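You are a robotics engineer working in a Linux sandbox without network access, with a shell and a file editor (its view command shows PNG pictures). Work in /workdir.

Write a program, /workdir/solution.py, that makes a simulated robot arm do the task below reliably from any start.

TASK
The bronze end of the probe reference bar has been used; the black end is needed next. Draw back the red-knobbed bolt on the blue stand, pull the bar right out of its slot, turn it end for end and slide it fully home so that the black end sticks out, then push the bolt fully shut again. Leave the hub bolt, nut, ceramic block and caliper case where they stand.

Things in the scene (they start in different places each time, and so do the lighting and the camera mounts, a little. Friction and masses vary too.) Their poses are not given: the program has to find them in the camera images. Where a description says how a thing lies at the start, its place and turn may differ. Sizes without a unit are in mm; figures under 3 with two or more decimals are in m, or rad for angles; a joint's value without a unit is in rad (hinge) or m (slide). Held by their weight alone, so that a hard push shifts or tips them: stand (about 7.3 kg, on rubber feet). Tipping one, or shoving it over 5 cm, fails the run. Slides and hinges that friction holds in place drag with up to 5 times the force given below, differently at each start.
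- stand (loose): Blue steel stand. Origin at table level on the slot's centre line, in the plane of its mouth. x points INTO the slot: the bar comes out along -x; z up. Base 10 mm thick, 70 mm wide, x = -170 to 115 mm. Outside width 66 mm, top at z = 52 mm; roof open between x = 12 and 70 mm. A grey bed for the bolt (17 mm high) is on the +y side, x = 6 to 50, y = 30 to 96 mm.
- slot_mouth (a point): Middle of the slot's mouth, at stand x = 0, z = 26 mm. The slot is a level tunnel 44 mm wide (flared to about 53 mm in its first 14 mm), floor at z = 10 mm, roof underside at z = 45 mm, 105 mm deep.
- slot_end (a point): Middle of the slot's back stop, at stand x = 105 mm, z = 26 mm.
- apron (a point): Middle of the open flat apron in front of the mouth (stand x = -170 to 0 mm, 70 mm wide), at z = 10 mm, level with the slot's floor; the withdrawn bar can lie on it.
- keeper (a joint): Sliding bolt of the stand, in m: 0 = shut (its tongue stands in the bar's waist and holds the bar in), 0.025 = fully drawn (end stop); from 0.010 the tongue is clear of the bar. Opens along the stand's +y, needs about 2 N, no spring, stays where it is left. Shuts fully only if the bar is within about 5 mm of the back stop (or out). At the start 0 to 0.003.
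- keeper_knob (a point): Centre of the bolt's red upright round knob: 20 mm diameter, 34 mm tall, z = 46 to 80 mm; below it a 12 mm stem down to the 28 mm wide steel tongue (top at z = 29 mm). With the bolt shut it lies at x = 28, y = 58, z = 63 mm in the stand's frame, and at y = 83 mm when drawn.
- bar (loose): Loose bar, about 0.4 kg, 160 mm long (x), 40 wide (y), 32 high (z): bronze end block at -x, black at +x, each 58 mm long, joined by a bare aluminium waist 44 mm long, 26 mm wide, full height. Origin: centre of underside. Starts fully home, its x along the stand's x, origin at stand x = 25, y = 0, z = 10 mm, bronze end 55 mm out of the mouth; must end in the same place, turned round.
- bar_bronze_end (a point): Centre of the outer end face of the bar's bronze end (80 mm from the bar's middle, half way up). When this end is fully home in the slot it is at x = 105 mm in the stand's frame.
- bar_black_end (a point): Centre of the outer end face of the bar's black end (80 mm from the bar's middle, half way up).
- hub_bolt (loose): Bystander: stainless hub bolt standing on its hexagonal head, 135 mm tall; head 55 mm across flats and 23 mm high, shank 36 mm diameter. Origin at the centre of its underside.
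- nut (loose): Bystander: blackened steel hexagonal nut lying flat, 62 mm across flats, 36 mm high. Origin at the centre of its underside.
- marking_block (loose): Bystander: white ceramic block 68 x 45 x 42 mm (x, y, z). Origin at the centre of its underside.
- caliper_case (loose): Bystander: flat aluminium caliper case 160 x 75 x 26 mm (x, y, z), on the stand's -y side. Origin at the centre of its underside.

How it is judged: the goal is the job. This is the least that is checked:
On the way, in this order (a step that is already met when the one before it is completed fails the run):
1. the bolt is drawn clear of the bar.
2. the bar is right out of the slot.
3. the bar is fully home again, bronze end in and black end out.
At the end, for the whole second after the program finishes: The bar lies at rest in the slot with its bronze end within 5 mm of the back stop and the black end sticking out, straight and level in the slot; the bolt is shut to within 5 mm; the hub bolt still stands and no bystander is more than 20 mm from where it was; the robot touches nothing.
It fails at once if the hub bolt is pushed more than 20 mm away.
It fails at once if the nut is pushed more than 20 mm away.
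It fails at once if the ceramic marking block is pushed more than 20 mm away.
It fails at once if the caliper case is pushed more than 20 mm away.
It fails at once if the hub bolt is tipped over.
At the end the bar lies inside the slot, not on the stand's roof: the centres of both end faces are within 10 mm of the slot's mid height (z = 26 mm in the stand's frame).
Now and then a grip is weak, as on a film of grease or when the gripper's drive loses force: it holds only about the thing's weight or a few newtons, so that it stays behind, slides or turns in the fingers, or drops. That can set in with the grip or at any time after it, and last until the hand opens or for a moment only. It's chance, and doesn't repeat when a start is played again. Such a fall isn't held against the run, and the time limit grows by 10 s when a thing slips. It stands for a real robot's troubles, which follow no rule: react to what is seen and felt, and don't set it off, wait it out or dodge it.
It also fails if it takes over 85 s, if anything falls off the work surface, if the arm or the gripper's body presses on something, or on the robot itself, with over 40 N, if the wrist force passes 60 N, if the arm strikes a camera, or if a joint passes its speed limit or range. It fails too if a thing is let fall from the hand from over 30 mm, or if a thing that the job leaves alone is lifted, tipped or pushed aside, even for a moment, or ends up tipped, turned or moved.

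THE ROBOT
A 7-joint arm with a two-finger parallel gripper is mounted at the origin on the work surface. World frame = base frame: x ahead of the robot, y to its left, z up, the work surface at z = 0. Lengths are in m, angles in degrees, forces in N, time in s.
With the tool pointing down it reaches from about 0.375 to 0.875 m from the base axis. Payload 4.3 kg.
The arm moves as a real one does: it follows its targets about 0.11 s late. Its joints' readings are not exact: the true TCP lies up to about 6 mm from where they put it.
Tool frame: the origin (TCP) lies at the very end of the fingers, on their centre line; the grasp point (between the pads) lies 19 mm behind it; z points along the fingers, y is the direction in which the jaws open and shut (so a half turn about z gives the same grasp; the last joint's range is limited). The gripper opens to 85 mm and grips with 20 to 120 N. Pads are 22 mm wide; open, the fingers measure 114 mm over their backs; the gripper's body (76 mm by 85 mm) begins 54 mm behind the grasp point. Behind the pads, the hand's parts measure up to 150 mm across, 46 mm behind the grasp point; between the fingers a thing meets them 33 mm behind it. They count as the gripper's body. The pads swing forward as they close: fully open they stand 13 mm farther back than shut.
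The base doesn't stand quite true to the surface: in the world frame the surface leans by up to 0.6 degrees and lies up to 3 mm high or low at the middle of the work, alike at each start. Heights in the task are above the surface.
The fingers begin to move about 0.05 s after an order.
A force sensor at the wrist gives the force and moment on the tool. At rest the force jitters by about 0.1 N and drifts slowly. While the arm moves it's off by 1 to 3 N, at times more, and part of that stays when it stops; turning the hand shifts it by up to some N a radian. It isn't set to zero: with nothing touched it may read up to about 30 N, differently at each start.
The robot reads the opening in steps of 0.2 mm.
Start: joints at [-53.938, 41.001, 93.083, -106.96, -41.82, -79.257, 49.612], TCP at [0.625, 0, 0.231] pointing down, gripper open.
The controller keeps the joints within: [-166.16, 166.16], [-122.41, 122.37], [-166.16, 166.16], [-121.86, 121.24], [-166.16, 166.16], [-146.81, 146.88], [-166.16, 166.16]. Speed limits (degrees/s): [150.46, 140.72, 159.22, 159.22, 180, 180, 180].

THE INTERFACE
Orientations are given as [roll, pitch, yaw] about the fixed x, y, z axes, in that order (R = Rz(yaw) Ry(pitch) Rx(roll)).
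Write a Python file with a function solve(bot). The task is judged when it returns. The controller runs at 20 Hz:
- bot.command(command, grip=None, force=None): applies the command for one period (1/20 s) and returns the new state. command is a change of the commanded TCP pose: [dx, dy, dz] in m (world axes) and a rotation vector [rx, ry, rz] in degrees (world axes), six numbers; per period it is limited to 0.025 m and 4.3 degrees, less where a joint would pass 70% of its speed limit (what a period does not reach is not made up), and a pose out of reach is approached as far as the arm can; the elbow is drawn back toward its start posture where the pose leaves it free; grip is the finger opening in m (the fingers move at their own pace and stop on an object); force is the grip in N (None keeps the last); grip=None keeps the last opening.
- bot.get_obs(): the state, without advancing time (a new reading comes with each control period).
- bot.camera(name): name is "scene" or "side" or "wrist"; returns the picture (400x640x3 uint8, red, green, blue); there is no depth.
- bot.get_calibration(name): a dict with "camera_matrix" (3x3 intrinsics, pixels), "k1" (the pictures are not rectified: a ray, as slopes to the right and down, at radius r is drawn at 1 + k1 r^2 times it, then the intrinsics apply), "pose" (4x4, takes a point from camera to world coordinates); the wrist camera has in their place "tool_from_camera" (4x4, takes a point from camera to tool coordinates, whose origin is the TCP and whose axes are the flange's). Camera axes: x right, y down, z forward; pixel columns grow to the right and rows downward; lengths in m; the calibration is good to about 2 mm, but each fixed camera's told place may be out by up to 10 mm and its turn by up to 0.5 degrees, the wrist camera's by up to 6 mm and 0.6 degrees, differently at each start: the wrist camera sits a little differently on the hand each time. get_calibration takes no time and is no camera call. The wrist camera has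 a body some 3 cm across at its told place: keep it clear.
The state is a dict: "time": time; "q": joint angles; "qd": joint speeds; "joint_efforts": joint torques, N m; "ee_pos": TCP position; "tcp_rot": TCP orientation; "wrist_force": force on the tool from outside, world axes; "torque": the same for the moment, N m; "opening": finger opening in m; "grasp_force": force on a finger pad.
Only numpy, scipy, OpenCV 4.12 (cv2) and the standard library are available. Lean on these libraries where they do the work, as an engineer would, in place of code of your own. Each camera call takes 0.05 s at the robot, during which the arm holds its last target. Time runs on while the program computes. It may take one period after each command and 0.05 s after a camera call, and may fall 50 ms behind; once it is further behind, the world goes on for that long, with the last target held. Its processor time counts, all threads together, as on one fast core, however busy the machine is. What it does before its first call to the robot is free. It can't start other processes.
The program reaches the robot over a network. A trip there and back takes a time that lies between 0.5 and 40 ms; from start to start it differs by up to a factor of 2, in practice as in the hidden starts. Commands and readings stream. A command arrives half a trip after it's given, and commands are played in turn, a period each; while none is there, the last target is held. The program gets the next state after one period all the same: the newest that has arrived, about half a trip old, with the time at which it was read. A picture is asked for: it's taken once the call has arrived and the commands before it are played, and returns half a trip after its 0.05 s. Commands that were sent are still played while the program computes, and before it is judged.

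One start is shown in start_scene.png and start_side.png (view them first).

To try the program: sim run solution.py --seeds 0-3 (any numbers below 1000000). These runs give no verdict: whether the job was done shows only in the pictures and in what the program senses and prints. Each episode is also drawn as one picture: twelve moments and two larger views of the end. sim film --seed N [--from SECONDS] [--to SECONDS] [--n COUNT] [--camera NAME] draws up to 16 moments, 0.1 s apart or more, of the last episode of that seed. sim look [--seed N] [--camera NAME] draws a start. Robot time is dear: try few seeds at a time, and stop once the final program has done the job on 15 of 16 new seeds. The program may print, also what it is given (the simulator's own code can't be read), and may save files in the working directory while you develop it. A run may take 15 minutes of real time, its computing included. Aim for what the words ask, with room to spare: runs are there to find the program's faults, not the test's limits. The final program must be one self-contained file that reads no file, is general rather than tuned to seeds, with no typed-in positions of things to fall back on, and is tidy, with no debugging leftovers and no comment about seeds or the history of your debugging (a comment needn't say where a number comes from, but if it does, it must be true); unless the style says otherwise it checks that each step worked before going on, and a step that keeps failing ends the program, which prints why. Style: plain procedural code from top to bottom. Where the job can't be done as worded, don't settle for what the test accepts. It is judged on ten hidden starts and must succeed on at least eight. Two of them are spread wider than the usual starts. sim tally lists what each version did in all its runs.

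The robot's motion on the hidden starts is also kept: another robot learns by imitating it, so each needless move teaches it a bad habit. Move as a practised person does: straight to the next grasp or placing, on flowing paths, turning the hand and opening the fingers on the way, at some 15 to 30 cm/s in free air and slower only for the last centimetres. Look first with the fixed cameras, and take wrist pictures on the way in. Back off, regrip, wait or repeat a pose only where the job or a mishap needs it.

View /workdir/start_scene.png

View /workdir/start_side.png

```bash
cd /workdir; ls -la; sim --help; sim run --help; sim look --help; sim film --help; nproc; python3 -c "import numpy,scipy,cv2;print(numpy.__version__,scipy.__version__,cv2.__version__)"; pip list 2>/dev/null
```

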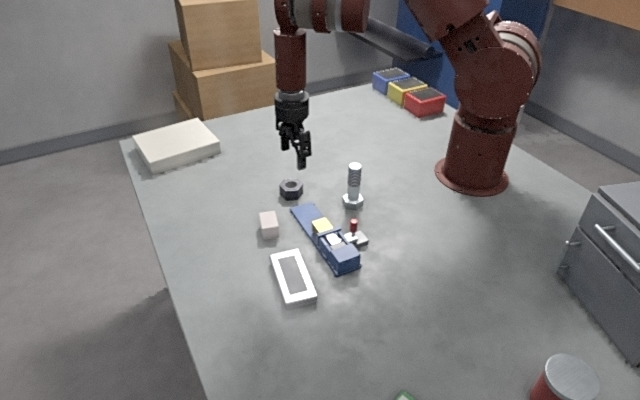

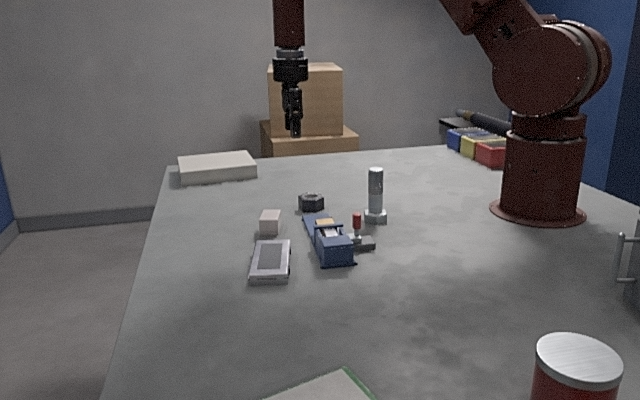

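```text
total 712
drwxr-xr-x  3 agent agent   4096 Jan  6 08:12 .
drwxr-xr-x 23 root  root    4096 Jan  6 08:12 ..
drwxr-xr-x  2 agent agent   4096 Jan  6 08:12 pics
-rw-r--r--  1 agent agent 335435 Jan  1  1970 start_scene.png
-rw-r--r--  1 agent agent 377951 Jan  1  1970 start_side.png
usage: sim [-h] {run,look,film,tally} ...

positional arguments:
  {run,look,film,tally}

options:
  -h, --help            show this help message and exit
usage: sim run [-h] [--seeds SEEDS] [--film] program

positional arguments:
  program

options:
  -h, --help     show this help message and exit
  --seeds SEEDS
  --film
usage: sim look [-h] [--seed SEED] [--camera CAMERA]

options:
  -h, --help       show this help message and exit
  --seed SEED
  --camera CAMERA
usage: sim film [-h] [--seed SEED] [--from START] [--to STOP] [--n N]
                [--camera CAMERA]

options:
  -h, --help       show this help message and exit
  --seed SEED
  --from START
  --to STOP
  --n N
  --camera CAMERA
4
2.3.5 1.16.1 4.12.0
```

```bash
cd /workdir; mkdir -p d; cat > cap.py <<'E'
import numpy as np, cv2, pickle, time, os
def solve(bot):
    o=bot.get_obs()
    D={'obs':o}
    for n in ('scene','side','wrist'):
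        D[n]=bot.camera(n); D['c'+n]=bot.get_calibration(n)
    k=len(os.listdir('/workdir/d'))
    pickle.dump(D,open(f'/workdir/d/s{k}.pkl','wb'))
    np.set_printoptions(precision=4,suppress=True)
    print(k,o)
    for n in ('scene','side','wrist'): print(n,D['c'+n])
E
sim run cap.py --seeds 0-0; ls d pics; sim tally
```

```text
seed 0: ran (1.51 s)
  peaks (forces smoothed over 0.04 s; joint_speed as a share of its limit): {'wrist_N': 0.04, 'joint_speed': 0.0}
  printed:
    0 {'time': 0.0, 'q': array([ -53.9398,   41.0355,   93.0693, -106.9753,  -41.818 ,  -79.2613,
             49.6153]), 'qd': array([-0.0937, -0.0414, -0.0704, -0.0036,  0.0533,  0.1465,  0.0197]), 'joint_efforts': array([  -0.1542, -115.6407,   26.5493,   29.1485,   -1.6688,   -0.0043,
              0.0606]), 'ee_pos': array([ 0.6248, -0.    ,  0.2309]), 'tcp_rot': array([-179.9857,    0.0414,   -0.0021]), 'wrist_force': array([  3.1156,   6.0349, -10.1114]), 'torque': array([ 0.1092, -0.0797, -0.0171]), 'grasp_force': 0.0, 'opening': 0.085352}
    scene {'camera_matrix': array([[442.0331,   0.    , 318.9127],
           [  0.    , 442.0331, 198.423 ],
           [  0.    ,   0.    ,   1.    ]]), 'k1': -0.04930261264914937, 'pose': array([[-0.8852,  0.2994, -0.356 ,  0.9634],
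           [ 0.4651,  0.58  , -0.6687,  0.79  ],
           [ 0.0063, -0.7576, -0.6527,  0.8377],
           [ 0.    ,  0.    ,  0.    ,  1.    ]])}
    side {'camera_matrix': array([[499.5887,   0.    , 324.6284],
           [  0.    , 499.5887, 197.951 ],
           [  0.    ,   0.    ,   1.    ]]), 'k1': -0.0021214912510741967, 'pose': array([[-0.9766,  0.0518, -0.2089,  0.8019],
           [ 0.2145,  0.3142, -0.9248,  1.0391],
           [ 0.0177, -0.9479, -0.3179,  0.429 ],
           [ 0.    ,  0.    ,  0.    ,  1.    ]])}
    wrist {'camera_matrix': array([[360.7275,   0.    , 322.4533],
           [  0.    , 360.7275, 191.9637],
           [  0.    ,   0.    ,   1.    ]]), 'k1': -0.058019710297286656, 'tool_from_camera': array([[ 0.0001, -0.9602, -0.2793,  0.0705],
           [ 1.    ,  0.0001,  0.0001,  0.0128],
           [-0.    , -0.2793,  0.9602, -0.1438],
           [ 0.    ,  0.    ,  0.    ,  1.    ]])}
1 run
d:
s0.pkl

pics:
version 1, cap.py: 1 runs, on seeds 0; peak wrist force 0 N, highest fall 0 mm, largest shift of a thing to be left alone 0 mm
The program as it stands hasn't run.
```

```bash
cd /workdir; sim run cap.py --seeds 1-7 | grep -v '^ ' ; python3 -c "
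import pickle,cv2,numpy as np
np.set_printoptions(precision=4,suppress=True)
R=[]
for k in range(8):
    D=pickle.load(open(f'd/s{k}.pkl','rb'))
    R.append(np.hstack([D[n] for n in ('scene','side','wrist')])[:,:,::-1])
    print(D['cscene']['pose'][:3,3],D['cside']['pose'][:3,3],D['cwrist']['tool_from_camera'][:3,3],D['cwrist']['k1'],D['cwrist']['camera_matrix'][0,0])
cv2.imwrite('a.png',np.vstack(R[:4]));cv2.imwrite('b.png',np.vstack(R[4:]))
"
```

View /workdir/a.png

View /workdir/b.png

```text
seed 1: ran (1.48 s)
seed 2: ran (1.48 s)
seed 3: ran (1.49 s)
seed 4: ran (1.49 s)
seed 5: ran (1.5 s)
seed 6: ran (1.49 s)
seed 7: ran (1.49 s)
7 run
[0.9634 0.79   0.8377] [0.8019 1.0391 0.429 ] [ 0.0705  0.0128 -0.1438] -0.058019710297286656 360.72750550436814
[0.9686 0.7674 0.7971] [0.8012 1.0534 0.445 ] [ 0.0705  0.0128 -0.1438] -0.058019710297286656 360.72750550436814
[0.981  0.8007 0.8187] [0.7992 1.0589 0.4679] [ 0.0705  0.0128 -0.1438] -0.058019710297286656 360.72750550436814
[0.9821 0.7848 0.8212] [0.7814 1.0668 0.4315] [ 0.0705  0.0128 -0.1438] -0.058019710297286656 360.72750550436814
[0.9783 0.8086 0.8246] [0.8162 1.0238 0.4595] [ 0.0705  0.0128 -0.1438] -0.058019710297286656 360.72750550436814
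[0.9719 0.7796 0.8235] [0.7813 1.0505 0.4511] [ 0.0705  0.0128 -0.1438] -0.058019710297286656 360.72750550436814
[0.9664 0.7858 0.8302] [0.8004 1.0449 0.4457] [ 0.0705  0.0128 -0.1438] -0.058019710297286656 360.72750550436814
[0.9549 0.7778 0.7973] [0.7831 1.0377 0.4511] [ 0.0705  0.0128 -0.1438] -0.058019710297286656 360.72750550436814
```

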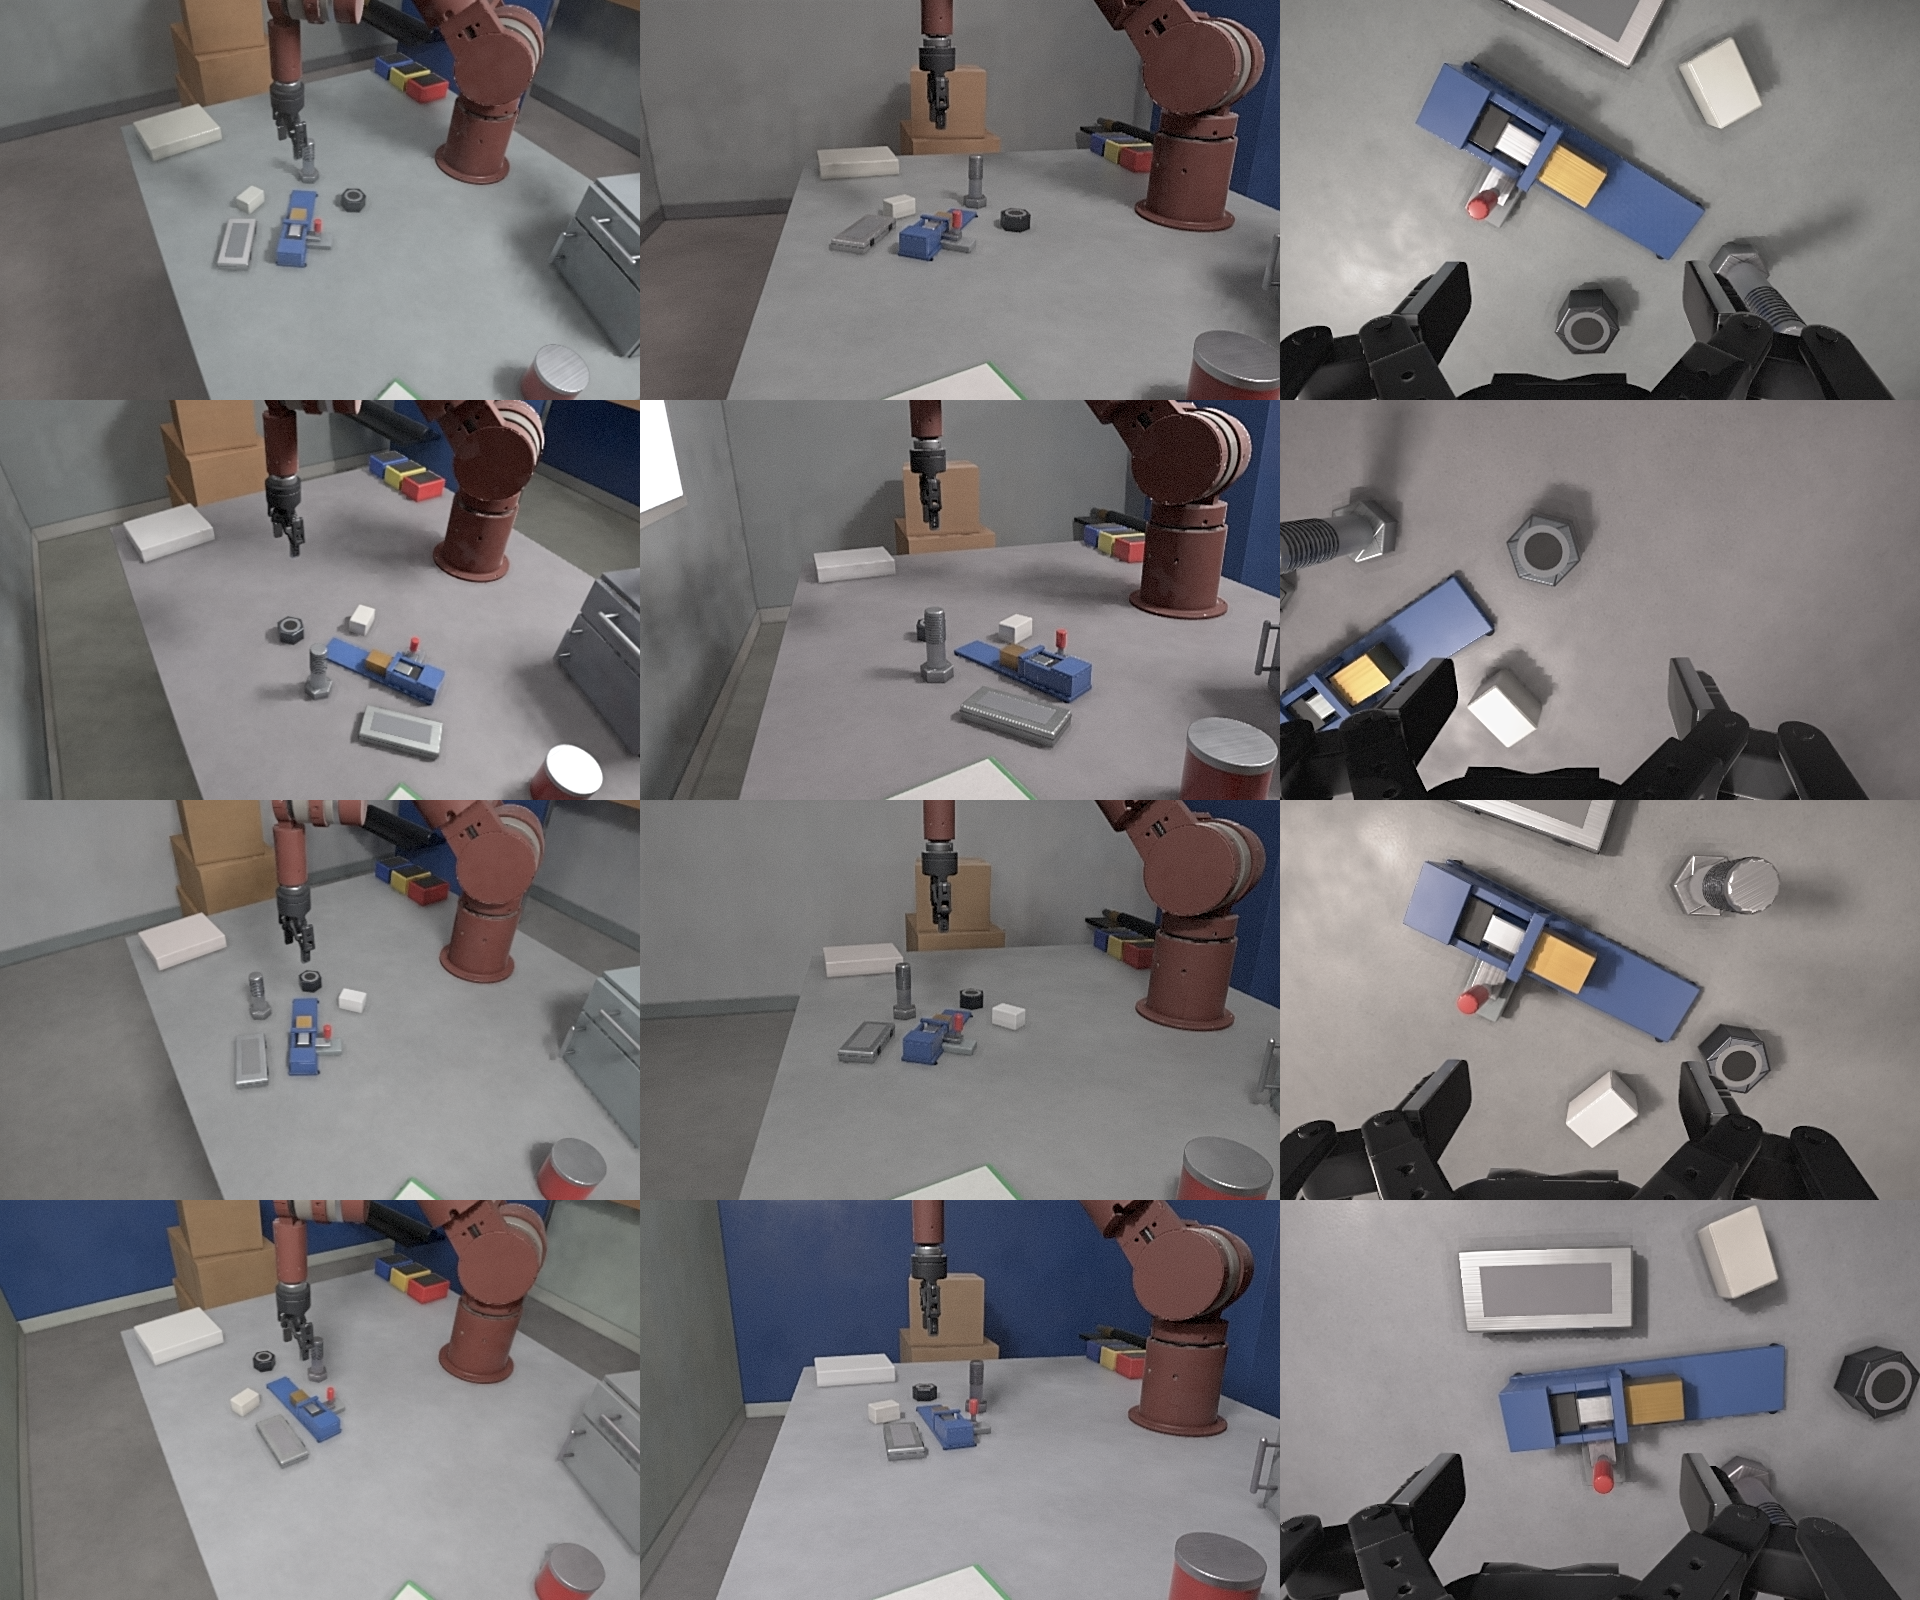

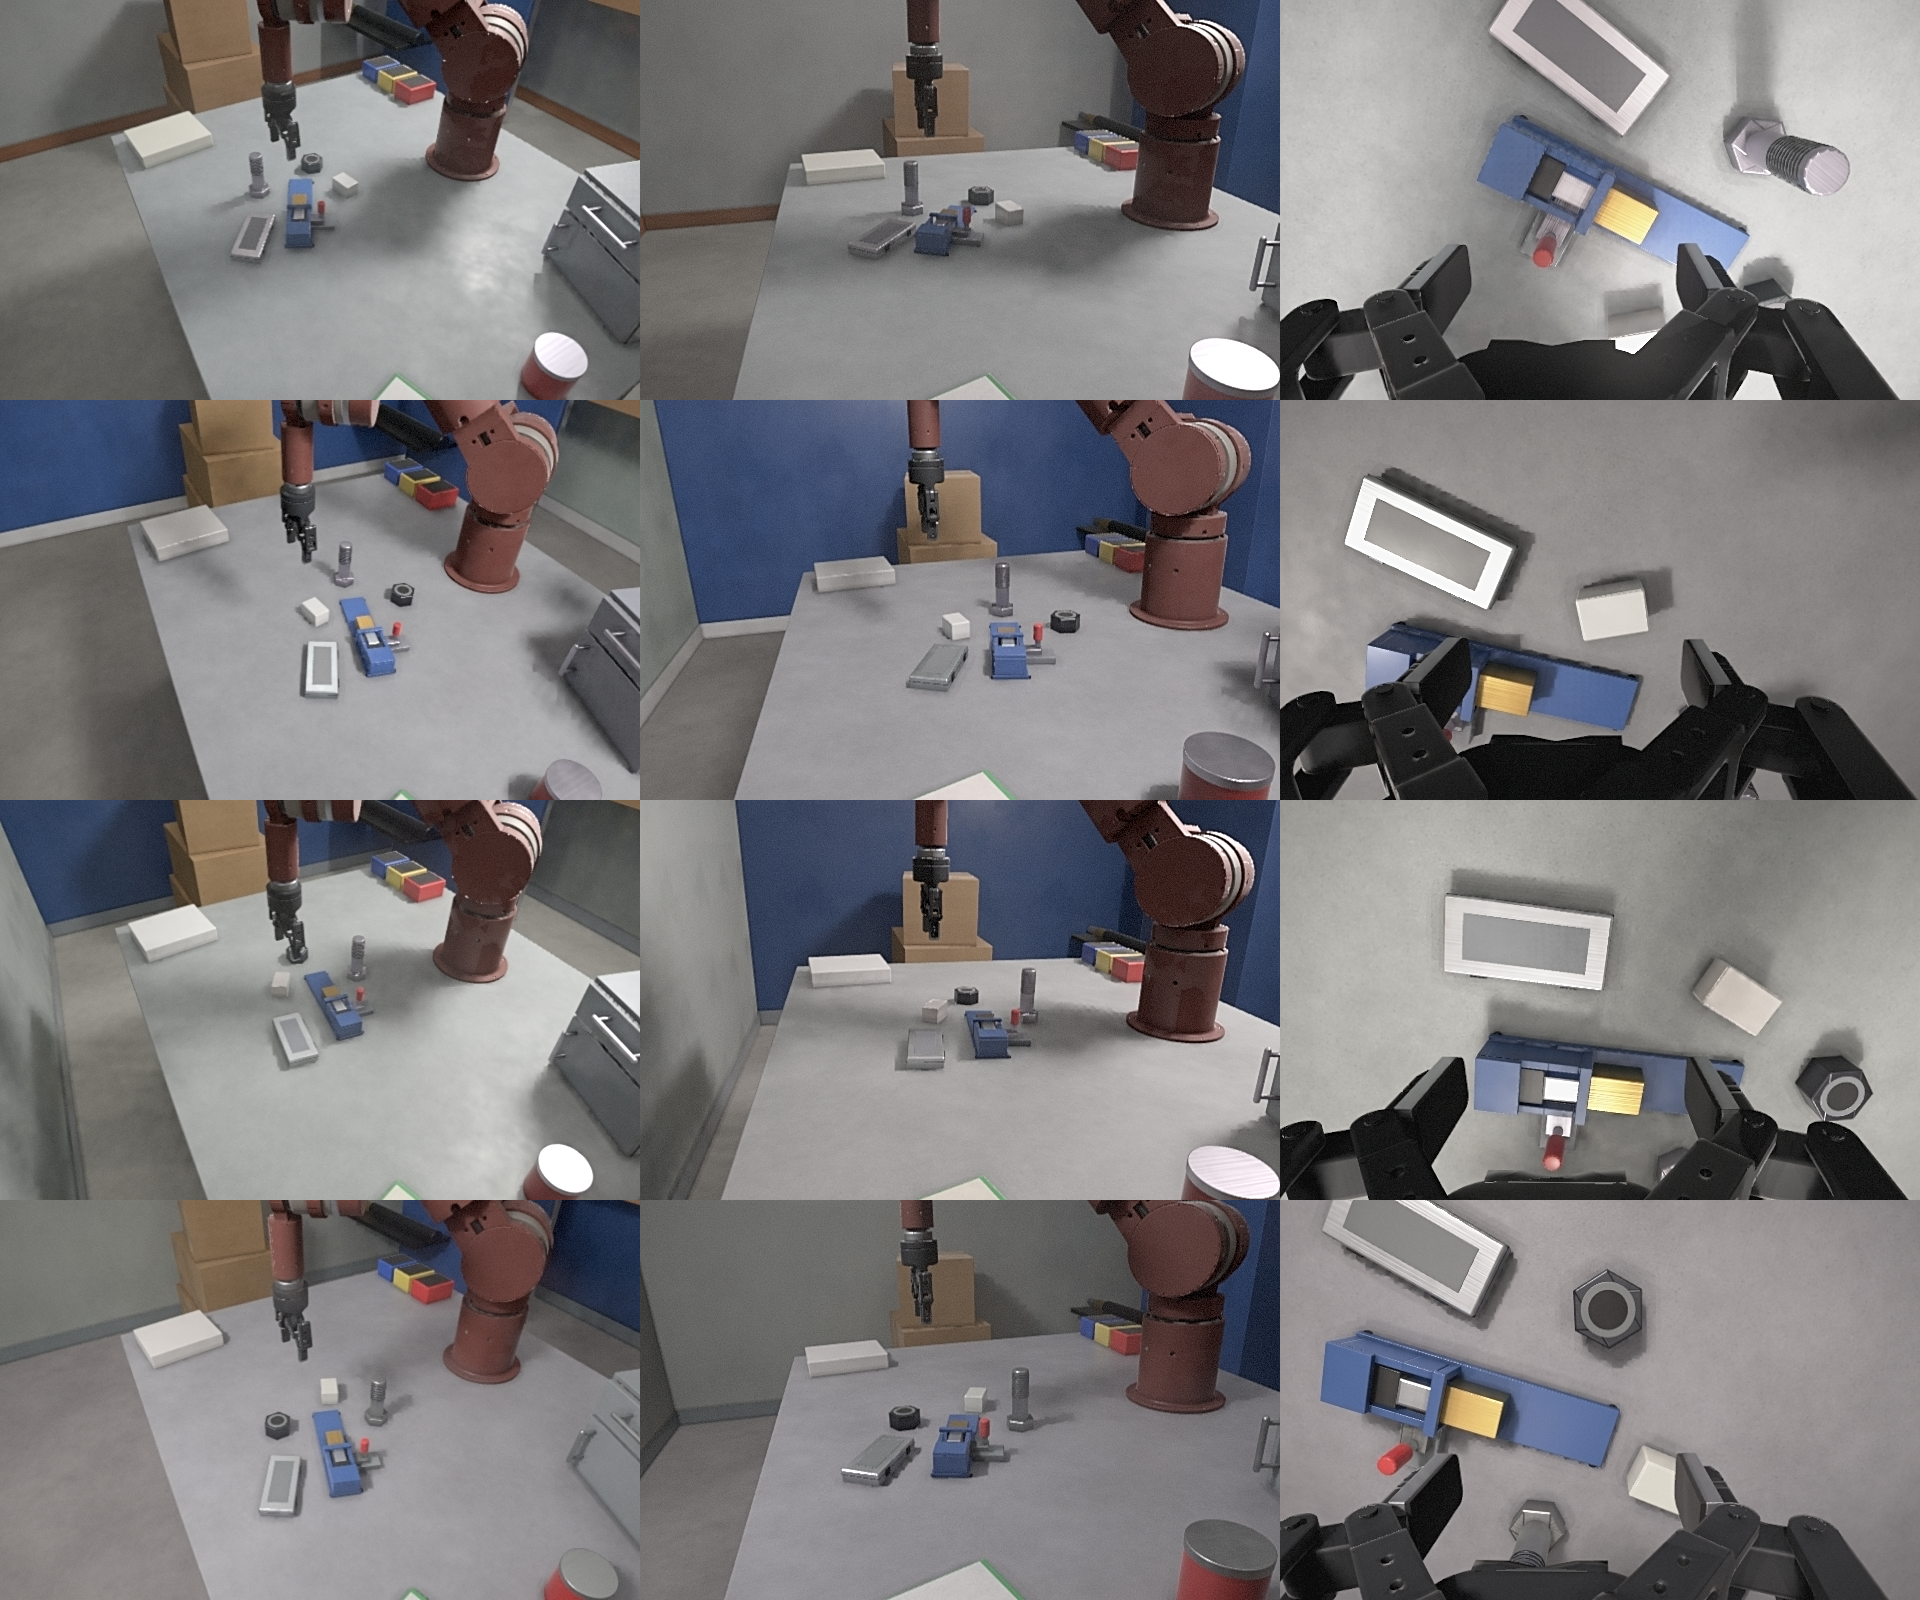

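```bash
cd /workdir; python3 -c "
import pickle,cv2,numpy as np
L=lambda k:pickle.load(open(f'd/s{k}.pkl','rb'))
z=lambda im,s:cv2.resize(im[:,:,::-1],None,fx=s,fy=s,interpolation=cv2.INTER_CUBIC)
cv2.imwrite('a.png',np.vstack([z(L(0)['wrist'][50:270,120:440],4),z(L(7)['wrist'][110:290,30:350],4),z(L(3)['wrist'][130:300,200:520],4)]))
cv2.imwrite('b.png',np.vstack([z(L(1)['scene'][200:320,270:470],7),z(L(1)['side'][200:320,270:470],7)]))
"
```

View /workdir/a.png

View /workdir/b.png

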